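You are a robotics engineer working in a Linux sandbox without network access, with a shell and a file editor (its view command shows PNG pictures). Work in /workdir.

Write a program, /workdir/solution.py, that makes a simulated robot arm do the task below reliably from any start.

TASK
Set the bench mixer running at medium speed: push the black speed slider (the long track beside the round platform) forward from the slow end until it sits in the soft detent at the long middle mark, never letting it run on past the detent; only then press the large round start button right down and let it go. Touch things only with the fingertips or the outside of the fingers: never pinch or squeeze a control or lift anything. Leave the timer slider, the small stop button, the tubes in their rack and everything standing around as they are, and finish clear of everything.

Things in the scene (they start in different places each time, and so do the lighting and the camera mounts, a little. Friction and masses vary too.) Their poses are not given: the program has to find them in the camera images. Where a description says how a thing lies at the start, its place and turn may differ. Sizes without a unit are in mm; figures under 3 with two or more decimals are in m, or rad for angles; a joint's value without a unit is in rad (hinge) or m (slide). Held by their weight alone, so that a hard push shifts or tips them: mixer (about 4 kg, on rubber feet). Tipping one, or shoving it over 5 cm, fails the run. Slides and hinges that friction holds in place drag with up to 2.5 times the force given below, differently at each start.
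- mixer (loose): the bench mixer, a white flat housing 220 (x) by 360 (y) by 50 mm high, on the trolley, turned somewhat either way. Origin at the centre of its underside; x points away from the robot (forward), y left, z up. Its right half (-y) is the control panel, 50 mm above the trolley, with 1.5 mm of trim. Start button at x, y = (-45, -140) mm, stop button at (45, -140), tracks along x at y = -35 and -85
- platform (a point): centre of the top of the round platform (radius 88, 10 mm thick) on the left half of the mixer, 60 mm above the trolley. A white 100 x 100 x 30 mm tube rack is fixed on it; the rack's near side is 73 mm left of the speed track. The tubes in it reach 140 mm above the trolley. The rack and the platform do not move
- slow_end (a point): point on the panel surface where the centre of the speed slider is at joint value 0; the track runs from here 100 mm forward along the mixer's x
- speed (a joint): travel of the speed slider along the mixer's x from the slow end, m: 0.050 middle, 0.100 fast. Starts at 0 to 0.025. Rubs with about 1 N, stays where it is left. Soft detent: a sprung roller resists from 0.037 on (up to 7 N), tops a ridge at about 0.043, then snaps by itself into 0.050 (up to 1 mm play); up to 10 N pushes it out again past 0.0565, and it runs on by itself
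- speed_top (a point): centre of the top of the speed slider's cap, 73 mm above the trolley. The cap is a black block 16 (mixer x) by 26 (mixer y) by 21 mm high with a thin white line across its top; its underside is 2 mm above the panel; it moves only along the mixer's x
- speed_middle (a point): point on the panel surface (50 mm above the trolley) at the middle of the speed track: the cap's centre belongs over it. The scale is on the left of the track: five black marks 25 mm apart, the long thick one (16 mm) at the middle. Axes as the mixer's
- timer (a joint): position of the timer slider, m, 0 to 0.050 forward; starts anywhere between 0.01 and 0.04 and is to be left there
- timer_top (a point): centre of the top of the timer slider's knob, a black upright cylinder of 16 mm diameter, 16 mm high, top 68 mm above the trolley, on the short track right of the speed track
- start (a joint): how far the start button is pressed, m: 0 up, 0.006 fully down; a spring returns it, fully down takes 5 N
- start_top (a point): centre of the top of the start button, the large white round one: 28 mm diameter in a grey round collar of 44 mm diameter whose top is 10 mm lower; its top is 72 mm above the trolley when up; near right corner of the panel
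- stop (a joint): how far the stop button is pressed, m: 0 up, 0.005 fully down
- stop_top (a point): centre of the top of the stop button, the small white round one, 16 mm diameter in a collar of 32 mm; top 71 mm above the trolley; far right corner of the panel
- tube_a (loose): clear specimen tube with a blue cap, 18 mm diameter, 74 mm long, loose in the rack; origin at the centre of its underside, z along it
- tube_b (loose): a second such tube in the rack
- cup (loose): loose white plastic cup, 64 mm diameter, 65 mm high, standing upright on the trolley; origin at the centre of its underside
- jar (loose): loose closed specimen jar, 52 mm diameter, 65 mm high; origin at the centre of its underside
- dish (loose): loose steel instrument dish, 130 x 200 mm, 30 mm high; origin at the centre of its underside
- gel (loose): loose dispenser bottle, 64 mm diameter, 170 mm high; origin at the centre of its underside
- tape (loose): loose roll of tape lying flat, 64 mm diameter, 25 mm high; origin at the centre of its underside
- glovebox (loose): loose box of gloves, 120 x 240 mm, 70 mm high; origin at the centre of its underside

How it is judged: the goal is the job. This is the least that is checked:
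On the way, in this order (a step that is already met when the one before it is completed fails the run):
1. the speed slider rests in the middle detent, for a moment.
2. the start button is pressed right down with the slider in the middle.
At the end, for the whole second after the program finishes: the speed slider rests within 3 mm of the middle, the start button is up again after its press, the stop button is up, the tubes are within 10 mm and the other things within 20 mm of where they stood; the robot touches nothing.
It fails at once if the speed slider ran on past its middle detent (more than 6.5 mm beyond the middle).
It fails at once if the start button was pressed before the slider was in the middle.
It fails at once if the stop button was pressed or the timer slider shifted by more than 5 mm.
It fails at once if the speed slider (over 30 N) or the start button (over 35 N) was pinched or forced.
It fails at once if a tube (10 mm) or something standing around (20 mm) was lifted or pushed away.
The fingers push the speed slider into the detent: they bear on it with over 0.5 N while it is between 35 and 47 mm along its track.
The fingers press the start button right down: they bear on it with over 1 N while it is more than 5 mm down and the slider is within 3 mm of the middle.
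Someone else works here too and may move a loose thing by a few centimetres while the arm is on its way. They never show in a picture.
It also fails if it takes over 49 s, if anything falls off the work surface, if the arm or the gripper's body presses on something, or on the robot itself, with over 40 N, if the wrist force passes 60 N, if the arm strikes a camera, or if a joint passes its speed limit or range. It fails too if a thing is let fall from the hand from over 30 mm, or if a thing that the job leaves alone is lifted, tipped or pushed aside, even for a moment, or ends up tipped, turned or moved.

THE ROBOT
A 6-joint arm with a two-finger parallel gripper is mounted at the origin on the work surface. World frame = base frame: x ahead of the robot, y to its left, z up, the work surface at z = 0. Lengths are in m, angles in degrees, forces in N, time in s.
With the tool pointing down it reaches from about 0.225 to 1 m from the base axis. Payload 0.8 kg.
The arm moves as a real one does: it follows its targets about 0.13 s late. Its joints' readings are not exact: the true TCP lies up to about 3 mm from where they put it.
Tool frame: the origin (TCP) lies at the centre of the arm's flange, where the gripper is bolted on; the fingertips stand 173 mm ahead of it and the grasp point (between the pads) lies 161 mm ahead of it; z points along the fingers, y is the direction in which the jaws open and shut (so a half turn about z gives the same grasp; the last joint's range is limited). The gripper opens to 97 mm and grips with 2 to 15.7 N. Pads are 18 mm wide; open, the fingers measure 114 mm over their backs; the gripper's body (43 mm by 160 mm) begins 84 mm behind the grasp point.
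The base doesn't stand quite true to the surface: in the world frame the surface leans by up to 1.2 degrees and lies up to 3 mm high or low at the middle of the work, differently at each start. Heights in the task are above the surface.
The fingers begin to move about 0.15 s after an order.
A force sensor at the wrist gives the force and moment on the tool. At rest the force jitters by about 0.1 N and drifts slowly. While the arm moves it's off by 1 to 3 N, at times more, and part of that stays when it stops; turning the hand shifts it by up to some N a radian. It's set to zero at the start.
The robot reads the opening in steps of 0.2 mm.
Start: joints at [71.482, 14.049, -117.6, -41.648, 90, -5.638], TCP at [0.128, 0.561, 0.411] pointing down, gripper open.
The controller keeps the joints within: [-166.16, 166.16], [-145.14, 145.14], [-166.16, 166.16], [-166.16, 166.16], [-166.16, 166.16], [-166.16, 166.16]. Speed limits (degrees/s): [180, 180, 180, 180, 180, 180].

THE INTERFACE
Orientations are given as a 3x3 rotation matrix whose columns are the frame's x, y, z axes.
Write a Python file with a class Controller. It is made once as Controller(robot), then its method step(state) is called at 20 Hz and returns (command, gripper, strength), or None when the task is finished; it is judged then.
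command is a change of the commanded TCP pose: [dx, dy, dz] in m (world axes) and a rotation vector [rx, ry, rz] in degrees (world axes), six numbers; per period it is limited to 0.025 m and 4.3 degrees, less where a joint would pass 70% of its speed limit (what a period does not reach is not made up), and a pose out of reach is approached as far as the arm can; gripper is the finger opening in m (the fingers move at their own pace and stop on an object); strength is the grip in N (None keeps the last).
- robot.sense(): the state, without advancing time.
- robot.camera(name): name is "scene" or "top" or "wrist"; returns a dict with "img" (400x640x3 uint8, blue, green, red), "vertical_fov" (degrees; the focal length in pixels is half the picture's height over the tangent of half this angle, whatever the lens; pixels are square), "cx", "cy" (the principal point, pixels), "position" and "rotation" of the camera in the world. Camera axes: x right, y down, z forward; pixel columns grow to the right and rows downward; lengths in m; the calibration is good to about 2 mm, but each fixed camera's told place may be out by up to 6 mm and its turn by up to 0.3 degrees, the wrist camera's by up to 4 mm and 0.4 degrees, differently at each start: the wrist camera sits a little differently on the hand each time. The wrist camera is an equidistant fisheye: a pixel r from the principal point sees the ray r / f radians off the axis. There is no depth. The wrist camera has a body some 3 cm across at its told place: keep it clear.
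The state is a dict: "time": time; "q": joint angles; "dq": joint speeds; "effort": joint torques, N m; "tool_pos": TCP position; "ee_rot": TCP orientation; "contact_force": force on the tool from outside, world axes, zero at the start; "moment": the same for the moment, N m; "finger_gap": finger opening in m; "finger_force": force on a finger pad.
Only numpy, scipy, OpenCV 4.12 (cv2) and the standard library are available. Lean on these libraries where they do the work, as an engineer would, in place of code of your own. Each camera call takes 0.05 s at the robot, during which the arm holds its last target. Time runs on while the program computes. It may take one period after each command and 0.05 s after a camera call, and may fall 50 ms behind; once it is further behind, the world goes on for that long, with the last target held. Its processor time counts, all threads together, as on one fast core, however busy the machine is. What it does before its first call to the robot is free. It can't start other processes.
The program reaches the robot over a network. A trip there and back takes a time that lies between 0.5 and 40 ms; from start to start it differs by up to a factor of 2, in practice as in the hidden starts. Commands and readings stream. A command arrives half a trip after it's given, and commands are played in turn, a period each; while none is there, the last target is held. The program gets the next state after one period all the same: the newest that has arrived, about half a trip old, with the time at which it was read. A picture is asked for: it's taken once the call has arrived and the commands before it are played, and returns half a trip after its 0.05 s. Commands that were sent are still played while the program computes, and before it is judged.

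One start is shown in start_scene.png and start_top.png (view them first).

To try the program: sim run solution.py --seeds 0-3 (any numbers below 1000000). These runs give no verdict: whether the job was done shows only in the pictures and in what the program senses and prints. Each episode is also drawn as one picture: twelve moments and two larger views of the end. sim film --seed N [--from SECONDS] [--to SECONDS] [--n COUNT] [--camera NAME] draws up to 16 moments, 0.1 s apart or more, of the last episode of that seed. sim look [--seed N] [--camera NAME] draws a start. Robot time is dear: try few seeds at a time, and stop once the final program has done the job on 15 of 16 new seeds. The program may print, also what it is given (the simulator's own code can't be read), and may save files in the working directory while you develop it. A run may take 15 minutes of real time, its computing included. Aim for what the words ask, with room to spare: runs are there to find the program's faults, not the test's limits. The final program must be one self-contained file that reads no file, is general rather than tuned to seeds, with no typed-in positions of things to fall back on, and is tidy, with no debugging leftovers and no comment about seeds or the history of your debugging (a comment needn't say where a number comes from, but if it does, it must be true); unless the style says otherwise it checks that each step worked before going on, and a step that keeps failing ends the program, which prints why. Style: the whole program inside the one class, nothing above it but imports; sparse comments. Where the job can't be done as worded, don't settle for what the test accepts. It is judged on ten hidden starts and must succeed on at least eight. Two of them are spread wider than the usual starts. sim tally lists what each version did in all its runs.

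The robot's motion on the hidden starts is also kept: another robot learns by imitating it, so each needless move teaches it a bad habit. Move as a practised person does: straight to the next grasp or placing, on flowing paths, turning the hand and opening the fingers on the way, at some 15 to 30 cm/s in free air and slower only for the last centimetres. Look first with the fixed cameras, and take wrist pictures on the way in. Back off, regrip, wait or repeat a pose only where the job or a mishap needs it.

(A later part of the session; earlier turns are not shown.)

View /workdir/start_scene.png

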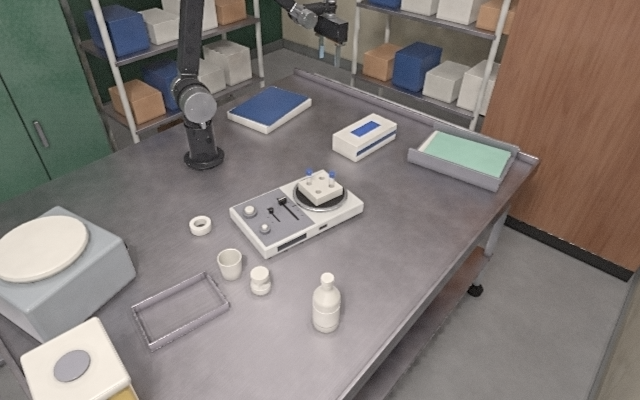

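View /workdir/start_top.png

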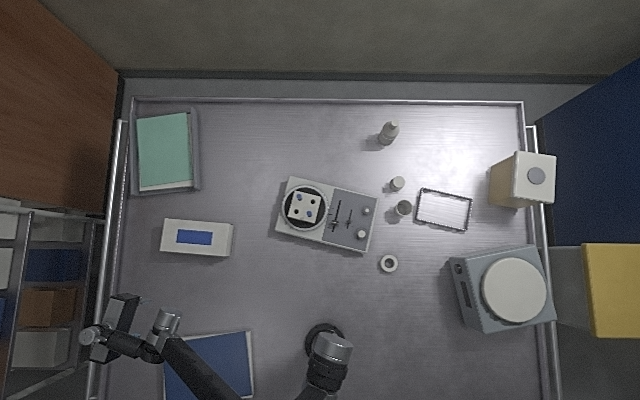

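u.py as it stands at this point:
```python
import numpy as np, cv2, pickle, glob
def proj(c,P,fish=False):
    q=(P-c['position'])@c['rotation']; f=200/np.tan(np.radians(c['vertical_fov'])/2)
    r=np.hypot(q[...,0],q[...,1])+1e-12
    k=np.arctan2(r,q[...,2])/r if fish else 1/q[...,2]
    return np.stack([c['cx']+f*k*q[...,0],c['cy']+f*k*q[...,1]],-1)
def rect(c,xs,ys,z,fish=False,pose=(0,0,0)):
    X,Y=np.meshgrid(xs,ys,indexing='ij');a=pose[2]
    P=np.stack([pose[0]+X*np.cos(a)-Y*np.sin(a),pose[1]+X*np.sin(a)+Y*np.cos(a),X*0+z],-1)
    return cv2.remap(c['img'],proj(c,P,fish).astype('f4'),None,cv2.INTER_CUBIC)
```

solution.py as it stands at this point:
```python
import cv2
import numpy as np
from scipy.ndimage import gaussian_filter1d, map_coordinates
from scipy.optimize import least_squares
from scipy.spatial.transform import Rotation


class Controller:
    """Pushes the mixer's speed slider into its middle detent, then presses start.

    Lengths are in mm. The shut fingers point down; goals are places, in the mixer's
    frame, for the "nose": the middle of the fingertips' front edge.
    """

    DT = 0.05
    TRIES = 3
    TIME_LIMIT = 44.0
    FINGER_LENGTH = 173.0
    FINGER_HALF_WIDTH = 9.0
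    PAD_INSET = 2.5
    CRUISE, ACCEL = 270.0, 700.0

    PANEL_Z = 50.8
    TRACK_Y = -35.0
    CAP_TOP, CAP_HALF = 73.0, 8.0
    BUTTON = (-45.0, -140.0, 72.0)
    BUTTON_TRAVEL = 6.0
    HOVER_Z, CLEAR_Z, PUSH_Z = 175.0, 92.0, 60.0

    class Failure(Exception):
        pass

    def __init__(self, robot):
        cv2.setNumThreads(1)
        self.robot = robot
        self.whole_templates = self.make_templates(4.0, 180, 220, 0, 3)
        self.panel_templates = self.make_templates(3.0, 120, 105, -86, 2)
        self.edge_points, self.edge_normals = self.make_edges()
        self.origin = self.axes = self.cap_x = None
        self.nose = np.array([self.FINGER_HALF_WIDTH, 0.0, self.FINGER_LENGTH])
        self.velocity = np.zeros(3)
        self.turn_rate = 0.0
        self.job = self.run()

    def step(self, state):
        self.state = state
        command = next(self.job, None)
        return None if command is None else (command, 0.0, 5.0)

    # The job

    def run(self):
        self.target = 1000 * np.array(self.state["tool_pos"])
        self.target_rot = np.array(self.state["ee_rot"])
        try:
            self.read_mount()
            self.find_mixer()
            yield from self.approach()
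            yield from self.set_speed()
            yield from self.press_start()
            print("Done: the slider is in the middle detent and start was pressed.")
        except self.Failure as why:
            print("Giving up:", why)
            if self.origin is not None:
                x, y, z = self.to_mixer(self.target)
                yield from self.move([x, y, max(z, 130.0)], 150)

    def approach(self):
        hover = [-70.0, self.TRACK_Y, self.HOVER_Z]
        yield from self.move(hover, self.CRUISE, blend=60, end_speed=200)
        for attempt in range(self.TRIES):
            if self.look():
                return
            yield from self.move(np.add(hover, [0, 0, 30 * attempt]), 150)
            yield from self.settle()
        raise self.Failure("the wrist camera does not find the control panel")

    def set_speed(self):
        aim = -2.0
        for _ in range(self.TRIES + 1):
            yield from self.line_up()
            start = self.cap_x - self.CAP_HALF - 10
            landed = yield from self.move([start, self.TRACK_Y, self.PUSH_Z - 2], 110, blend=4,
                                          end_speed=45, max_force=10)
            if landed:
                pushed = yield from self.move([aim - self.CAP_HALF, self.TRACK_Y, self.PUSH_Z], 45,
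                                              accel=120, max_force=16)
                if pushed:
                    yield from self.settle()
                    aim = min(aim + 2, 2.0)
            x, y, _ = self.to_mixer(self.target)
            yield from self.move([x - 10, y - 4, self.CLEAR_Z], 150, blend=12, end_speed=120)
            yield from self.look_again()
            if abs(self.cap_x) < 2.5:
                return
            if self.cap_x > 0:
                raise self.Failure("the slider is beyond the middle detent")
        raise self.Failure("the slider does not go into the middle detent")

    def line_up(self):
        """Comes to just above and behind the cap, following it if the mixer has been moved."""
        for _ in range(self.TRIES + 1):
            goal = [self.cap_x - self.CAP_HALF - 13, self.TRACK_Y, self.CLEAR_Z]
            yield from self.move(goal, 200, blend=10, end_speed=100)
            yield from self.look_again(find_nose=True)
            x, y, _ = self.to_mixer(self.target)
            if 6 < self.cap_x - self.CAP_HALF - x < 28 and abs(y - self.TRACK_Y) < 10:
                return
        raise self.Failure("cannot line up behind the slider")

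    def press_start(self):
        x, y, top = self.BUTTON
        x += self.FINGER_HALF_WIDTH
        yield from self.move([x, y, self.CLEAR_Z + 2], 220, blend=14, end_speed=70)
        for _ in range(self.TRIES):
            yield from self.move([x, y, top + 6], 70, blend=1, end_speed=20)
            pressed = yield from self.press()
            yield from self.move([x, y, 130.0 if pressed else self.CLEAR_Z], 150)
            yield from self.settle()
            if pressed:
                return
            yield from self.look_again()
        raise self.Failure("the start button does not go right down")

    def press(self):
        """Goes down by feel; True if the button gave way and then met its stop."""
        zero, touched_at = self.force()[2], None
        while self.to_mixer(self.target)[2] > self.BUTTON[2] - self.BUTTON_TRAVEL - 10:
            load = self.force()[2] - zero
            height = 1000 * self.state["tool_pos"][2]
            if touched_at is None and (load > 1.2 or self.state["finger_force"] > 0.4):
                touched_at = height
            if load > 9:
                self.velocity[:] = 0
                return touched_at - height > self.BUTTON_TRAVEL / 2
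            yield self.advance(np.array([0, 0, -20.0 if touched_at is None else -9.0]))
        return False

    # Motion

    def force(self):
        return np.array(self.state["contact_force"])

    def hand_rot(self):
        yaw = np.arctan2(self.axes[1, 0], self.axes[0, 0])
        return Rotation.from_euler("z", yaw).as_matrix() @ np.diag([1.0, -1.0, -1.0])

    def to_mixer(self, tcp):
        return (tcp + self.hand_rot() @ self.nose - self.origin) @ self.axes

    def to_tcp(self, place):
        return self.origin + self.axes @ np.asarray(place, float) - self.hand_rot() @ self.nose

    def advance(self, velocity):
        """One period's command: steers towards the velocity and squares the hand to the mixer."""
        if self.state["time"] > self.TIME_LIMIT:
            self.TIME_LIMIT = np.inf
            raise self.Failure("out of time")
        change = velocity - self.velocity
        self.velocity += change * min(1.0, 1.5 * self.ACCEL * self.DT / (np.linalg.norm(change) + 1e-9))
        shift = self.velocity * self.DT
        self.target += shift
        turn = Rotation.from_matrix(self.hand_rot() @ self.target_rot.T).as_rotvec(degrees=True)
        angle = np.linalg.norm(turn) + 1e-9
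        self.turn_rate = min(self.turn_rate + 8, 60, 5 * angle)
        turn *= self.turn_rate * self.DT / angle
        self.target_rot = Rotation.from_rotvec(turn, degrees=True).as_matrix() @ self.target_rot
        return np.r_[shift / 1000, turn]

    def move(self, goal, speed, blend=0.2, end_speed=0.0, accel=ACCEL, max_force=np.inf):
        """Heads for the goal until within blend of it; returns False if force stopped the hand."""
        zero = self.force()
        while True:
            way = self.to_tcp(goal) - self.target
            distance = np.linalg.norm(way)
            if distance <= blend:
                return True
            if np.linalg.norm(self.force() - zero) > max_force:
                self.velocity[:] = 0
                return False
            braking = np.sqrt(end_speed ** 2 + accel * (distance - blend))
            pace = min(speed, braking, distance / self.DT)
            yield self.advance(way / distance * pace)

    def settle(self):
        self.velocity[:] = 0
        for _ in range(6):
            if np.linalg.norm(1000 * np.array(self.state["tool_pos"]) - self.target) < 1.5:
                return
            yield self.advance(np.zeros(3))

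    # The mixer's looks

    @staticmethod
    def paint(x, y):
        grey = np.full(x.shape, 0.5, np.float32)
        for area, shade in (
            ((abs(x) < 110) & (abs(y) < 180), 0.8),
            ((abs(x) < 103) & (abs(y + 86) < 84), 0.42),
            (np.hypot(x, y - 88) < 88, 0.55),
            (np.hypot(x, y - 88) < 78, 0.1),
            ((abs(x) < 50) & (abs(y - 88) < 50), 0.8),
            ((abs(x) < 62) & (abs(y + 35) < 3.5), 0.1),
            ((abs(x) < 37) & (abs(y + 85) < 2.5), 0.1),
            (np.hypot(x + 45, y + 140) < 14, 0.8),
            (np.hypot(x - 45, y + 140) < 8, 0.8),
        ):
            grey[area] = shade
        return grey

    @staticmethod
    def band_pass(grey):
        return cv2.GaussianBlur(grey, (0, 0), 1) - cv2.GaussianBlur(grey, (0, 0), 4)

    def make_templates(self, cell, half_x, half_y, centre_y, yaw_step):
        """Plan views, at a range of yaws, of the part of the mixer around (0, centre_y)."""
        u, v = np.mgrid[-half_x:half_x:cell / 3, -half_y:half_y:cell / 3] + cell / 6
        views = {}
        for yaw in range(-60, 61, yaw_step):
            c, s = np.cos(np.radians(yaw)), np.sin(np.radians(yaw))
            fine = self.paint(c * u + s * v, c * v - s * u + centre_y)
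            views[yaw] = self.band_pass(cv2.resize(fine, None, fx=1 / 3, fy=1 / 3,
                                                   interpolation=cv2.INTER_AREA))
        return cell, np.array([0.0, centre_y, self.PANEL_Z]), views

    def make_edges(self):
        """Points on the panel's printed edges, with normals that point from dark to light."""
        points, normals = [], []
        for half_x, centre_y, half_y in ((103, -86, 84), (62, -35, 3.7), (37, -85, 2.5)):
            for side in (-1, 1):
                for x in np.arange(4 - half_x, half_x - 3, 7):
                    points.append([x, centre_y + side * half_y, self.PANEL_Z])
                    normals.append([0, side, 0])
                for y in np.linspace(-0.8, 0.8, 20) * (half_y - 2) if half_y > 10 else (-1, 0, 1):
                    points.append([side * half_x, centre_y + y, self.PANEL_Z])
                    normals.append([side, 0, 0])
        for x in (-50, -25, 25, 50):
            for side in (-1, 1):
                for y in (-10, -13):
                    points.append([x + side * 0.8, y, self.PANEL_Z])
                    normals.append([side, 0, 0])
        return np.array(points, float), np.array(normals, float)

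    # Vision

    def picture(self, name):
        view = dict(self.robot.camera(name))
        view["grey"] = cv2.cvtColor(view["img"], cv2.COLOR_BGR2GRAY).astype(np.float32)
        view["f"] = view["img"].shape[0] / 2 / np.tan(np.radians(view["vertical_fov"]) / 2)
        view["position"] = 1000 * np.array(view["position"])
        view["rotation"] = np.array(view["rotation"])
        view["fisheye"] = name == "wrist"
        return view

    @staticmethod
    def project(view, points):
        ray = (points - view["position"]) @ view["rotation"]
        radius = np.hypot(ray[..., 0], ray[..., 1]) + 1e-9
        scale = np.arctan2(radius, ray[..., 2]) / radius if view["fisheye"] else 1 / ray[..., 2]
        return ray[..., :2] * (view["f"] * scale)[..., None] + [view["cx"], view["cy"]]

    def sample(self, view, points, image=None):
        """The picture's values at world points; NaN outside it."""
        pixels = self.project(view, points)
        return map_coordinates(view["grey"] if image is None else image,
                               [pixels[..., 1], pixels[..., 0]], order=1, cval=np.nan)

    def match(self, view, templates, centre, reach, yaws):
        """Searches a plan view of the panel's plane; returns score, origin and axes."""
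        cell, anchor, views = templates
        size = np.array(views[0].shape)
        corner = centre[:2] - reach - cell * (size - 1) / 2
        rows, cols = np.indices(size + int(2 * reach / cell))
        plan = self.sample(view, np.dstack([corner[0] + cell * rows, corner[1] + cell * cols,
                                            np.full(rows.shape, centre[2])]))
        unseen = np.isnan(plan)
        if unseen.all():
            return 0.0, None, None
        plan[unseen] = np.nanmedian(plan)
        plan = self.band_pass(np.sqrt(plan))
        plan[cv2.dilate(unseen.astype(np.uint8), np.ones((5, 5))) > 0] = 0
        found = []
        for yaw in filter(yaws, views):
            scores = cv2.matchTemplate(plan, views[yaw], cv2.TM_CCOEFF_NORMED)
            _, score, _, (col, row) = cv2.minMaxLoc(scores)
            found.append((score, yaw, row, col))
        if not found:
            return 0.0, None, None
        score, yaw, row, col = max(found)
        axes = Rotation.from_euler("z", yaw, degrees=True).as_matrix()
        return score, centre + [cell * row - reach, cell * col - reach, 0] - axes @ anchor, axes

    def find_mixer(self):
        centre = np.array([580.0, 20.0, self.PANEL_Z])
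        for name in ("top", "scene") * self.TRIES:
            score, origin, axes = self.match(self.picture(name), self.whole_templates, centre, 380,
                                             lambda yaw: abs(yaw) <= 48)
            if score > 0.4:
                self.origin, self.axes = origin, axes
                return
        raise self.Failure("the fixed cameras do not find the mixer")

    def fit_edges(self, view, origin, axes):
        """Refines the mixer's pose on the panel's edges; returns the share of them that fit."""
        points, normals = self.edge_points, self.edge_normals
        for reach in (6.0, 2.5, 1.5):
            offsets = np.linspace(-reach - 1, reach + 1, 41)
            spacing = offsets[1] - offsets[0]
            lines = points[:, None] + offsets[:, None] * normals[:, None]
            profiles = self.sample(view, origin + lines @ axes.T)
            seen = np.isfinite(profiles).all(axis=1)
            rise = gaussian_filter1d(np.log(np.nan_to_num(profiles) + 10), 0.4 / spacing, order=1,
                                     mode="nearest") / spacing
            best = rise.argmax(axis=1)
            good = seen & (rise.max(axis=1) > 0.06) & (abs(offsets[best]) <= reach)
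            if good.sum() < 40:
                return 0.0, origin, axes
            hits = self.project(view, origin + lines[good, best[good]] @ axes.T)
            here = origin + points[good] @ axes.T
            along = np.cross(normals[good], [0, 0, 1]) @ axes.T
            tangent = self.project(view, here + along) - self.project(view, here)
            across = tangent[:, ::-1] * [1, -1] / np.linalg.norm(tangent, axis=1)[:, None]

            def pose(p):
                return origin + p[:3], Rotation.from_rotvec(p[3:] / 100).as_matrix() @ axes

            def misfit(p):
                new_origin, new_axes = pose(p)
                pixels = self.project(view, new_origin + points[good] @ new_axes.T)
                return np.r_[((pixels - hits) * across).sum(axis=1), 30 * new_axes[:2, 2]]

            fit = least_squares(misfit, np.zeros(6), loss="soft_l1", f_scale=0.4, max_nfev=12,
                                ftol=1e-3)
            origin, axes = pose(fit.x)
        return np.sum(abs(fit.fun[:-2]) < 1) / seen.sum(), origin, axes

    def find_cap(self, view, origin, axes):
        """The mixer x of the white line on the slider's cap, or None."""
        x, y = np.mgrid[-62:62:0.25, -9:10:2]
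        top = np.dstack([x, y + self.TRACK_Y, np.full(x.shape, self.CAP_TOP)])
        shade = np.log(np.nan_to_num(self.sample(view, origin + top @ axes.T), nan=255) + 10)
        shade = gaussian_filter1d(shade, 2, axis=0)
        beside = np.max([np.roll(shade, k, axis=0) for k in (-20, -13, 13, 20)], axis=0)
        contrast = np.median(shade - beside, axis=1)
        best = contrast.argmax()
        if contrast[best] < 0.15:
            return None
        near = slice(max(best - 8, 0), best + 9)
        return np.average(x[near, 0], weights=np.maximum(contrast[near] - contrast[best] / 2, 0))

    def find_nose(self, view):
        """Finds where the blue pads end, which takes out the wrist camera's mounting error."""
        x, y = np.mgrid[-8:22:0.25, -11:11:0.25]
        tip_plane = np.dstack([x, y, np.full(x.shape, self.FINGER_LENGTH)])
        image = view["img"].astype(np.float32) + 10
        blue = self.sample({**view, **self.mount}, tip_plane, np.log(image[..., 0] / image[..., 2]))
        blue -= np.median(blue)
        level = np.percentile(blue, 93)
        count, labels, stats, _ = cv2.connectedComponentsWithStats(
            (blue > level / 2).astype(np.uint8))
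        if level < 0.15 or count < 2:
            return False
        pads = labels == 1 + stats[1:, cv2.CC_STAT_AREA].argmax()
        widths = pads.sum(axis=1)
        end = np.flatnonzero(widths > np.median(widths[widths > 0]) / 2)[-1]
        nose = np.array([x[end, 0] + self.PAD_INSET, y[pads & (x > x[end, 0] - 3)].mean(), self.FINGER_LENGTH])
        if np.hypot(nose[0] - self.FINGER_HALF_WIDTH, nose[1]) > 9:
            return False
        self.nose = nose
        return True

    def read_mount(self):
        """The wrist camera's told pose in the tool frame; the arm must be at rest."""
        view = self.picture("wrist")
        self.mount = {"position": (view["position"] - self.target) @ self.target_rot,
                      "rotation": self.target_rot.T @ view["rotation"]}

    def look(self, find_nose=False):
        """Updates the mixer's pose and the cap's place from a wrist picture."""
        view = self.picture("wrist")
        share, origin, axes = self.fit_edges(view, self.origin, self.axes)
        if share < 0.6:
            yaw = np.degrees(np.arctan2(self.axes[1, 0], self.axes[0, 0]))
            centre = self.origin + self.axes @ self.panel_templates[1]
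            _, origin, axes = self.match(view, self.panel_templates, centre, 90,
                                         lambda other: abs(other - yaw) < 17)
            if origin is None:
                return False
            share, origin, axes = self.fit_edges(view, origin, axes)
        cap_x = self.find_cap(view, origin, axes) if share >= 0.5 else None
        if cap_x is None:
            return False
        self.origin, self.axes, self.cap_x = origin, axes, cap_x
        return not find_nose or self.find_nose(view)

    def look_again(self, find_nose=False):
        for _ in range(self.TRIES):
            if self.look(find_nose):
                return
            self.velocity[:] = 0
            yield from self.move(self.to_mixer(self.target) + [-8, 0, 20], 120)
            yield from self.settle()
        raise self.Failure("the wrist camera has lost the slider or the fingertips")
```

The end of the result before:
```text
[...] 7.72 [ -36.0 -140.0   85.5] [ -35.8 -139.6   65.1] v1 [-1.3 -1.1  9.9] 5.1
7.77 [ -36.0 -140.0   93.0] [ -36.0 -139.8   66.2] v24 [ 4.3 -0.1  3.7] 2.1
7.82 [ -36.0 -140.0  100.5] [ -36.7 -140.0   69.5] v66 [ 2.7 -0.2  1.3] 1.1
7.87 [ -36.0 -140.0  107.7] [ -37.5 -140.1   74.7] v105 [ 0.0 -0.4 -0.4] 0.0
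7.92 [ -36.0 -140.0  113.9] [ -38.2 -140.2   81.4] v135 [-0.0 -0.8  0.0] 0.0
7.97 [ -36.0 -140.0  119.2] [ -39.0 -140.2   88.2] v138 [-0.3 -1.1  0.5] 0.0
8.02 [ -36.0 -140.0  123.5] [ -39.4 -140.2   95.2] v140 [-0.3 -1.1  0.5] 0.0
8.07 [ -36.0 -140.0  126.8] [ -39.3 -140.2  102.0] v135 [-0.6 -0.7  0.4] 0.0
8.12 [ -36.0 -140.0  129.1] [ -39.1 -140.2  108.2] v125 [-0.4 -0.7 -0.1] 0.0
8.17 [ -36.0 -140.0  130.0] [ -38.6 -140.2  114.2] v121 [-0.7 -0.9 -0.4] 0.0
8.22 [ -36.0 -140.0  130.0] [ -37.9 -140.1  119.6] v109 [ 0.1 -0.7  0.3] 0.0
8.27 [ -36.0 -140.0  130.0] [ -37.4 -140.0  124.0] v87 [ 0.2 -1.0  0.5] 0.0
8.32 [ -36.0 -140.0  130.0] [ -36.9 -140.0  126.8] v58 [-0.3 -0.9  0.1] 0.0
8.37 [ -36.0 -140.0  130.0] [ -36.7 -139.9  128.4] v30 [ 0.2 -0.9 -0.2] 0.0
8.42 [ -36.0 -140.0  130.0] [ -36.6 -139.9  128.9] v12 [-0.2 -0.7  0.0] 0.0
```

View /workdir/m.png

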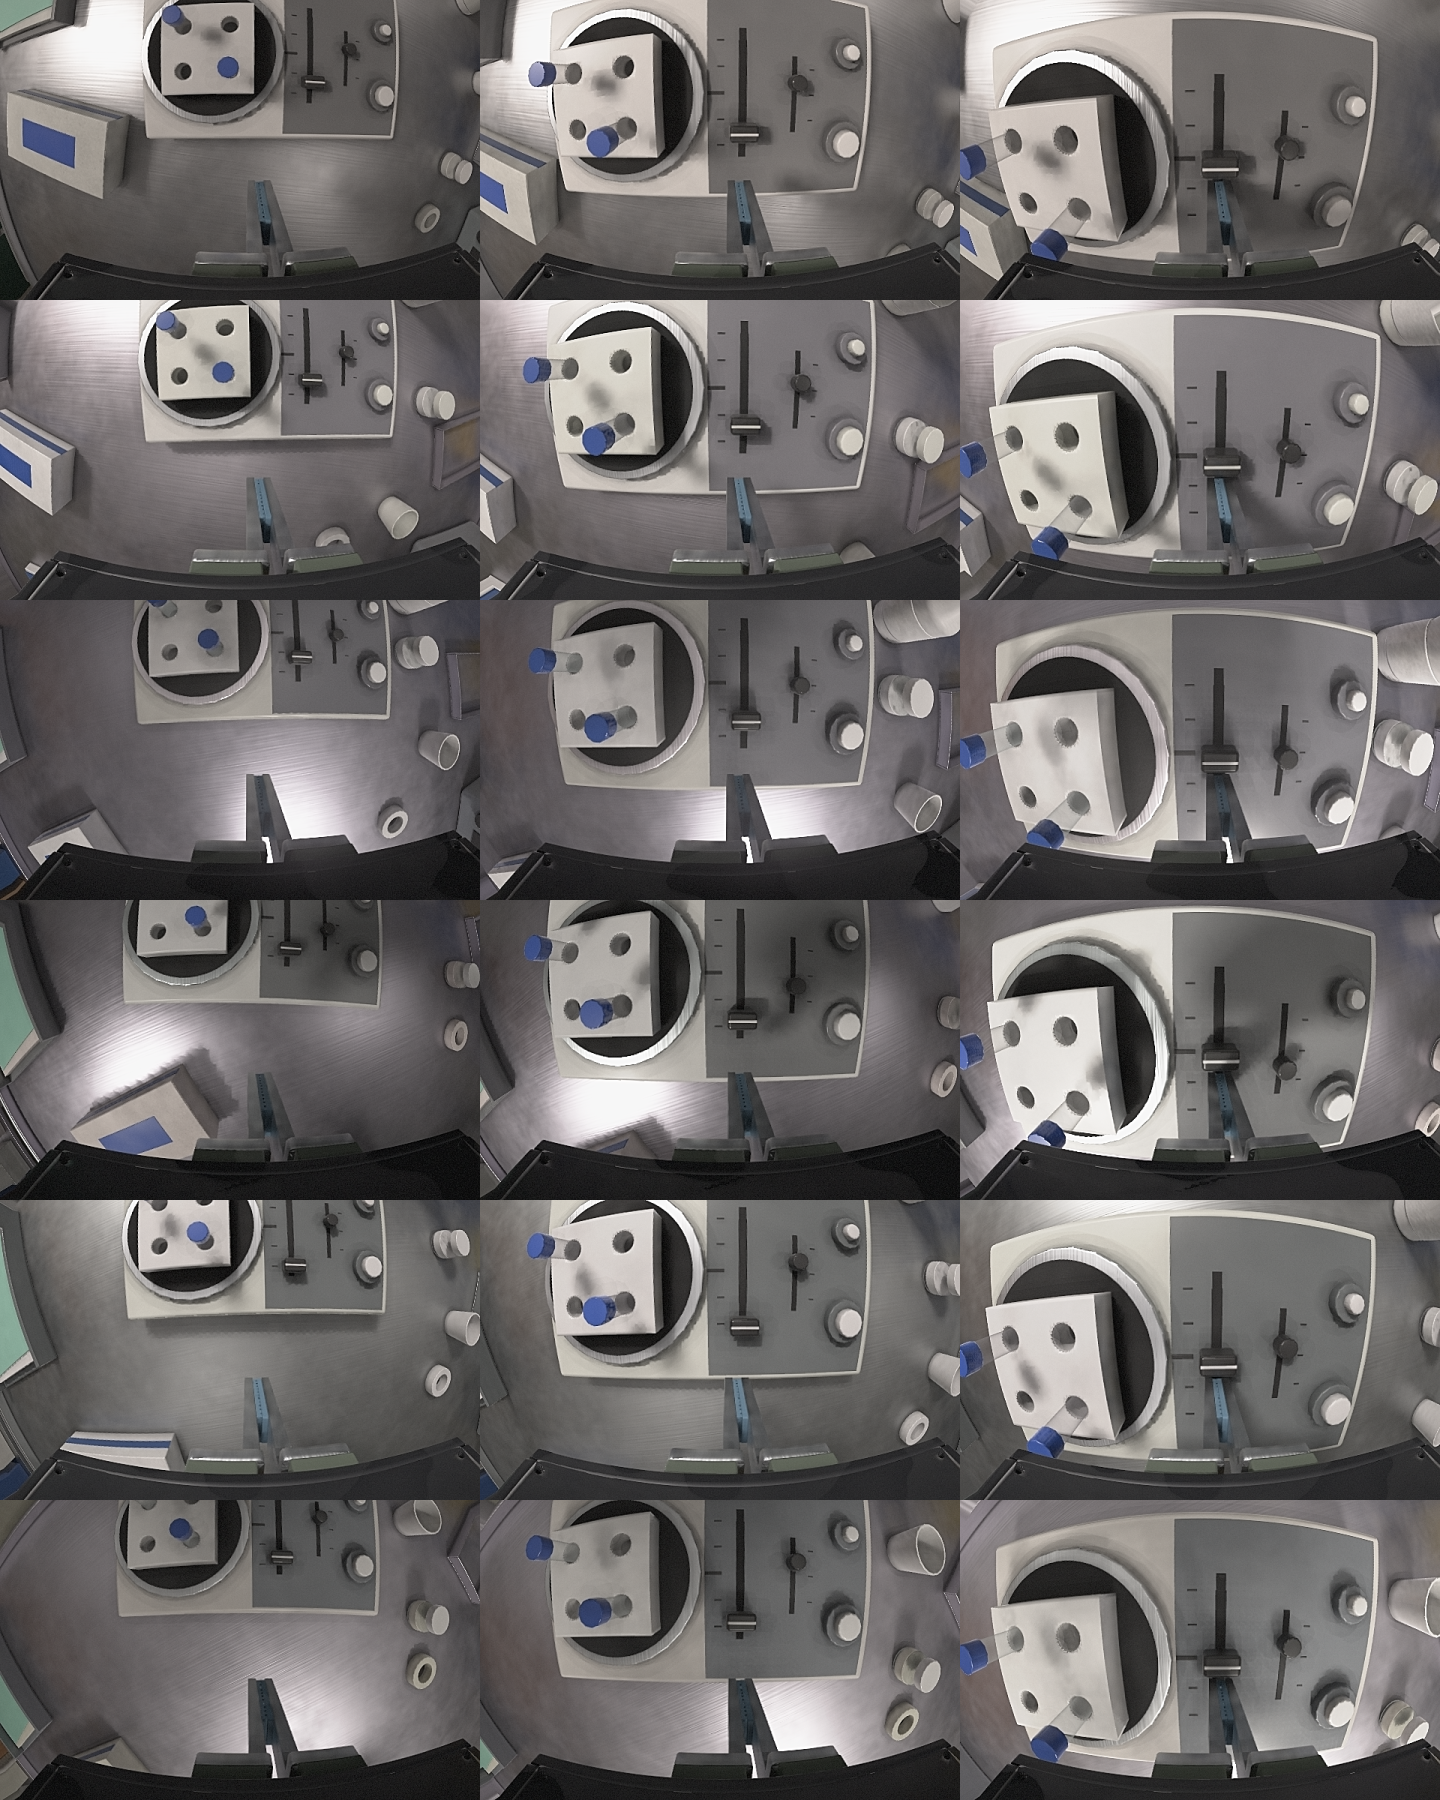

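```bash
cd /workdir; for s in $(seq 100 129); do sim look --seed $s --camera top; done | sed 's/picture: //' > looks.txt; python3 -c "
from u import *
from solution import Controller
c=pickle.load(open(sorted(glob.glob('d/s_*'))[0],'rb'))['top']
class R:
    def camera(s,n): return c
C=Controller(R());o=[]
for f in open('looks.txt').read().split():
    c['img']=cv2.imread(f);o.append(c['img'][80:280,180:480])
    s,p,A=C.match(C.picture('top'),C.whole_templates,np.array([580,20,50.8]),380,lambda y:abs(y)<=48);print('%.2f'%s,p[:2],round(np.degrees(np.arctan2(A[1,0],A[0,0]))),end=' | ')
cv2.imwrite('m.png',np.vstack([np.hstack(o[i:i+5]) for i in range(0,30,5)]))
print()
for f in sorted(glob.glob('d/r_*')):
    L=pickle.load(open(f,'rb'))['log'];t=[l for l in L if l[0]['finger_force']>0]
    p=[l for l in t if l[2][1]>-60];b=[l for l in t if l[2][1]<-60]
    print('touch',p[0][2].round(1),'last',p[-1][2].round(1),'button',b[0][2].round(1),min(l[2][2] for l in b).round(1))
"
```

View /workdir/m.png

```text
0.77 [572.  16.] -6 | 0.69 [528. -16.] 3 | 0.74 [508. 128.] 12 | 0.76 [544. -24.] -18 | 0.74 [572.  88.] -15 | 0.70 [548.  48.] -21 | 0.77 [660. 100.] -18 | 0.80 [560.  36.] 9 | 0.63 [636. 120.] -3 | 0.70 [660. 220.] 6 | 0.70 [604. 180.] 18 | 0.77 [548. -12.] -15 | 0.68 [612. 136.] -12 | 0.80 [544.  44.] -9 | 0.69 [612.  12.] 0 | 0.69 [592.  40.] 15 | 0.69 [664. 120.] 3 | 0.67 [636. -24.] -18 | 0.77 [504.  60.] -9 | 0.74 [532. 164.] -27 | 0.74 [640. 152.] -3 | 0.76 [480. 132.] -9 | 0.67 [532. 116.] -21 | 0.74 [580. -52.] -36 | 0.74 [528.  28.] 3 | 0.70 [696. 104.] -6 | 0.72 [620. 168.] 24 | 0.76 [500.  84.] 6 | 0.74 [648. 204.] -15 | 0.82 [484.  28.] 27 | 
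touch [-43.7 -34.3  66. ] last [-14.1 -34.8  62.9] button [ -35.7 -139.6   71.5] 65.4
touch [-42.8 -35.1  60.8] last [-12.7 -36.1  60.9] button [ -35.9 -139.5   72.1] 66.0
touch [-38.9 -37.8  62.2] last [-11.8 -34.7  61.4] button [ -35.5 -139.7   70.4] 64.2
touch [-39.1 -35.1  61.2] last [-10.7 -36.6  61.3] button [ -35.8 -139.4   75.4] 69.4
touch [-49.6 -35.3  60.6] last [-14.5 -34.9  60.4] button [ -35.9 -139.5   74.2] 68.0
touch [-57.5 -34.9  60.6] last [-13.5 -34.8  60.9] button [ -35.9 -139.5   71.1] 65.0
touch [-51.7 -34.7  61.5] last [-14.8 -34.9  60.6] button [ -35.8 -139.4   69. ] 63.5
```

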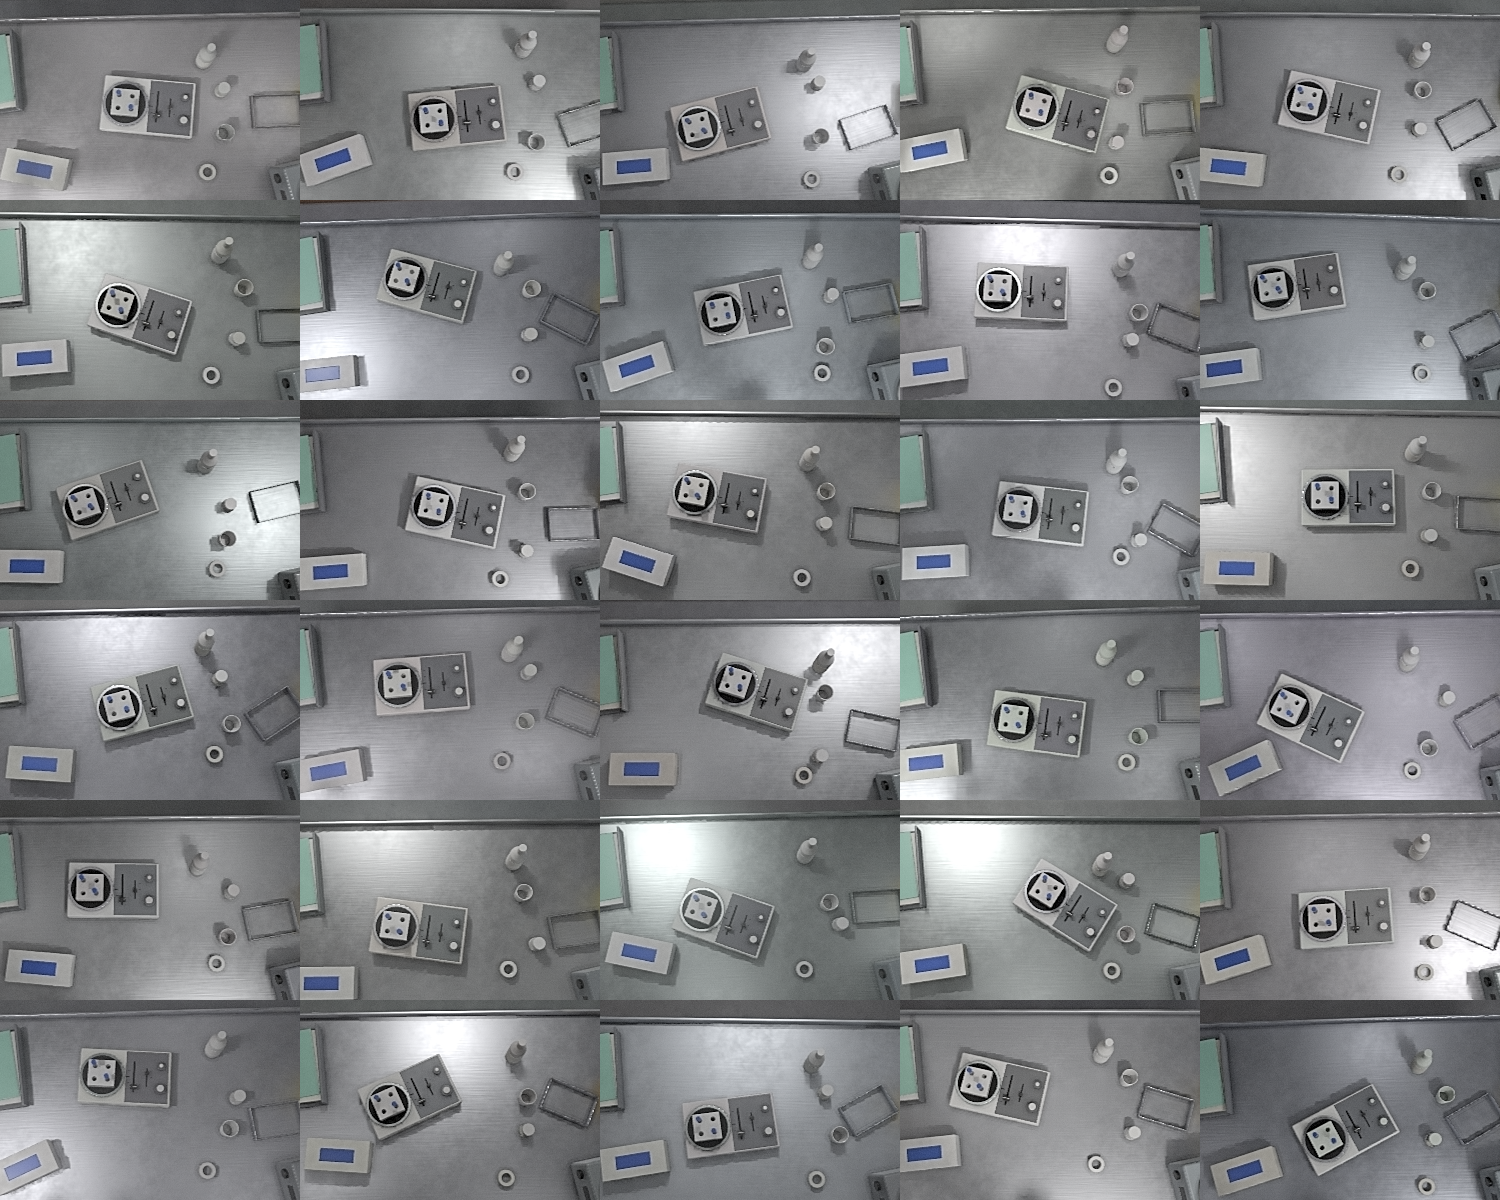

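```bash
cd /workdir; python3 - <<'E'
s=open('solution.py').read()
def rep(a,b):
    global s
    assert a in s,a
    s=s.replace(a,b)
rep('''        view["fisheye"] = name == "wrist"
''','''        view["fisheye"] = name == "wrist"
        if name == "wrist":
            # The gripper's body and the shut fingers hide these parts.
            view["grey"][330:] = np.nan
            view["grey"][228:, 318:400] = np.nan
''')
rep('''        return np.sum(abs(fit.fun[:-2]) < 1) / seen.sum(), origin, axes
''','''        good[good] = abs(fit.fun[:-2]) < 1
        share = min(np.sum(good & way) / max(np.sum(seen & way), 15) for way in normals.T[:2] != 0)
        return share, origin, axes
''')
rep('''returns the share of them that fit."""''','''the score is the lesser share of x or y edges that fit."""''')
rep('''"""Refines the mixer's pose on the panel's edges; the score is the lesser share of x or y edges that fit."""''','''"""Refines the mixer's pose; the score is the share of x or y edges that fit, if lower."""''')
rep('''the share of x or y edges that fit, if lower."""''','''the share of edges that fit, in the worse of x, y."""''')
a=s.index("    def look(self");b=s.index("    def look_again")
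s=s[:a]+'''    def look(self, find_nose=False):
        """Updates the mixer's pose and the cap's place from a wrist picture."""
        view = self.picture("wrist")
        yaw = np.degrees(np.arctan2(self.axes[1, 0], self.axes[0, 0]))
        centre = self.origin + self.axes @ self.panel_templates[1]
        _, *found = self.match(view, self.panel_templates, centre, 90, lambda a: abs(a - yaw) < 21)
        fits = [self.fit_edges(view, origin, axes)
                for origin, axes in (found, (self.origin, self.axes)) if origin is not None]
        share, origin, axes = max(fits, key=lambda fit: fit[0])
        cap_x = self.find_cap(view, origin, axes) if share >= 0.5 else None
        if cap_x is None:
            return False
        self.origin, self.axes, self.cap_x = origin, axes, cap_x
        if find_nose:
            self.find_nose(view)
        return True

'''+s[b:]
rep('''count < 2:
            return False''','''count < 2:
            return''')
rep('''        if np.hypot(nose[0] - self.FINGER_HALF_WIDTH, nose[1]) > 9:
            return False
        self.nose = nose
        return True
''','''        if np.hypot(nose[0] - self.FINGER_HALF_WIDTH, nose[1]) < 7:
            self.nose = nose
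''')
rep("has lost the slider or the fingertips","has lost the slider")
rep("lambda yaw: abs(yaw) <= 48)","lambda yaw: True)")
rep("hover = [-70.0,","hover = [-50.0,");rep("blend=60, end_speed=200","blend=45, end_speed=200")
rep('''        if contrast[best] < 0.15:''','''        self.dbg=contrast[best],np.max(np.where(abs(x[:,0]-x[best,0])>3,contrast,-1))
        if contrast[best] < 0.15:''')
rep('''        count, labels''','''        self.lev=level
        count, labels''')
open('solution.py','w').write(s)
E
cat > stress.py <<'E'
from u import *; import time,sys
from solution import Controller
from scipy.spatial.transform import Rotation as Ro
np.set_printoptions(precision=1,suppress=True,linewidth=150)
class R:
    def camera(s,n): return s.c
r=R();C=Controller(r);rng=np.random.default_rng(0)
for f in sorted(glob.glob('d/r_*'))[int(sys.argv[1]):]:
    d=pickle.load(open(f,'rb'));C.mount=d['mount'];o,A=d['pics'][-1][3:5]
    for n,v,t,_,_ in d['pics'][2:]:
        r.c={**v,'position':v['position']/1e3};C.origin,C.axes=o,A;C.nose=np.array([9.,0,173]);C.look(True);o0,c0=C.origin,C.cap_x
        sh=C.fit_edges(C.picture('wrist'),C.origin,C.axes)[0];dbg=C.dbg;nose=C.nose;bad=miss=0;T=0;worst=0
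        for k in range(20):
            m=rng.choice([10,55]);C.axes=Ro.from_euler('z',rng.uniform(-1,1)*m/5,degrees=True).as_matrix()@A;C.origin=o+rng.uniform(-1,1,3)*[m,m,8]
            t=time.process_time();ok=C.look();T=max(T,time.process_time()-t)
            if not ok: miss+=1
            else: e=max(np.linalg.norm(C.origin+C.axes@[0,-60,50]-o0-A@[0,-60,50]),abs(C.cap_x-c0));worst=max(worst,e)
        print('share %.2f cap %.1f contrast %.2f/%.2f level %.2f'%(sh,c0,*dbg,C.lev),nose[:2],'miss',miss,'worst %.1f'%worst,'%.0fms'%(T*1e3))
    print()
E
python3 stress.py 0
```

```text
share 0.85 cap -37.0 contrast 0.75/0.02 level 0.15 [9. 0.] miss 0 worst 0.3 44ms
share 0.82 cap -37.0 contrast 0.73/0.03 level 0.16 [ 8.  -3.2] miss 0 worst 0.2 47ms
share 0.82 cap -37.0 contrast 0.00/0.00 level 0.16 [9. 0.] miss 20 worst 0.0 46ms

share 0.85 cap -35.2 contrast 1.14/0.02 level 0.26 [7.2 0.2] miss 0 worst 0.2 47ms
share 0.78 cap -35.4 contrast 1.10/0.01 level 0.28 [7.2 0.1] miss 0 worst 0.0 48ms
share 0.82 cap -35.4 contrast 0.00/0.00 level 0.28 [9. 0.] miss 20 worst 0.0 46ms

share 0.83 cap -31.3 contrast 1.10/0.01 level 0.31 [ 9.5 -0.1] miss 0 worst 0.4 44ms
share 0.79 cap -31.5 contrast 1.07/0.01 level 0.29 [ 9.5 -0.2] miss 0 worst 0.1 44ms
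share 0.82 cap -31.6 contrast 0.01/0.00 level 0.29 [9. 0.] miss 20 worst 0.0 46ms

share 0.83 cap -33.3 contrast 0.87/0.03 level 0.13 [9. 0.] miss 0 worst 0.5 44ms
share 0.80 cap -33.0 contrast 0.72/0.03 level 0.16 [12.  -0.7] miss 0 worst 0.1 45ms
share 0.82 cap -0.1 contrast 0.49/0.01 level 0.20 [11.5 -0.7] miss 0 worst 0.5 47ms

share 0.88 cap -42.4 contrast 1.06/0.00 level 0.20 [13.2  0.5] miss 0 worst 0.4 43ms
share 0.79 cap -42.2 contrast 1.07/0.00 level 0.25 [13.2  0.4] miss 0 worst 0.2 44ms
share 0.83 cap -0.6 contrast 0.98/0.02 level 0.27 [14.2  0.3] miss 10 worst 0.6 43ms

share 0.90 cap -49.9 contrast 1.05/0.00 level 0.30 [ 9.2 -1.3] miss 0 worst 0.3 45ms
share 0.79 cap -50.0 contrast 1.06/0.65 level 0.29 [ 9.2 -1.4] miss 0 worst 0.2 46ms
share 0.82 cap -50.0 contrast 0.03/0.00 level 0.29 [9. 0.] miss 20 worst 0.0 47ms

share 0.87 cap -43.1 contrast 0.88/0.00 level 0.24 [8.  1.4] miss 0 worst 0.2 43ms
share 0.79 cap -43.1 contrast 0.70/0.03 level 0.25 [8.  1.3] miss 0 worst 0.1 47ms
share 0.82 cap -43.1 contrast 0.00/0.00 level 0.25 [9. 0.] miss 20 worst 0.0 49ms
```

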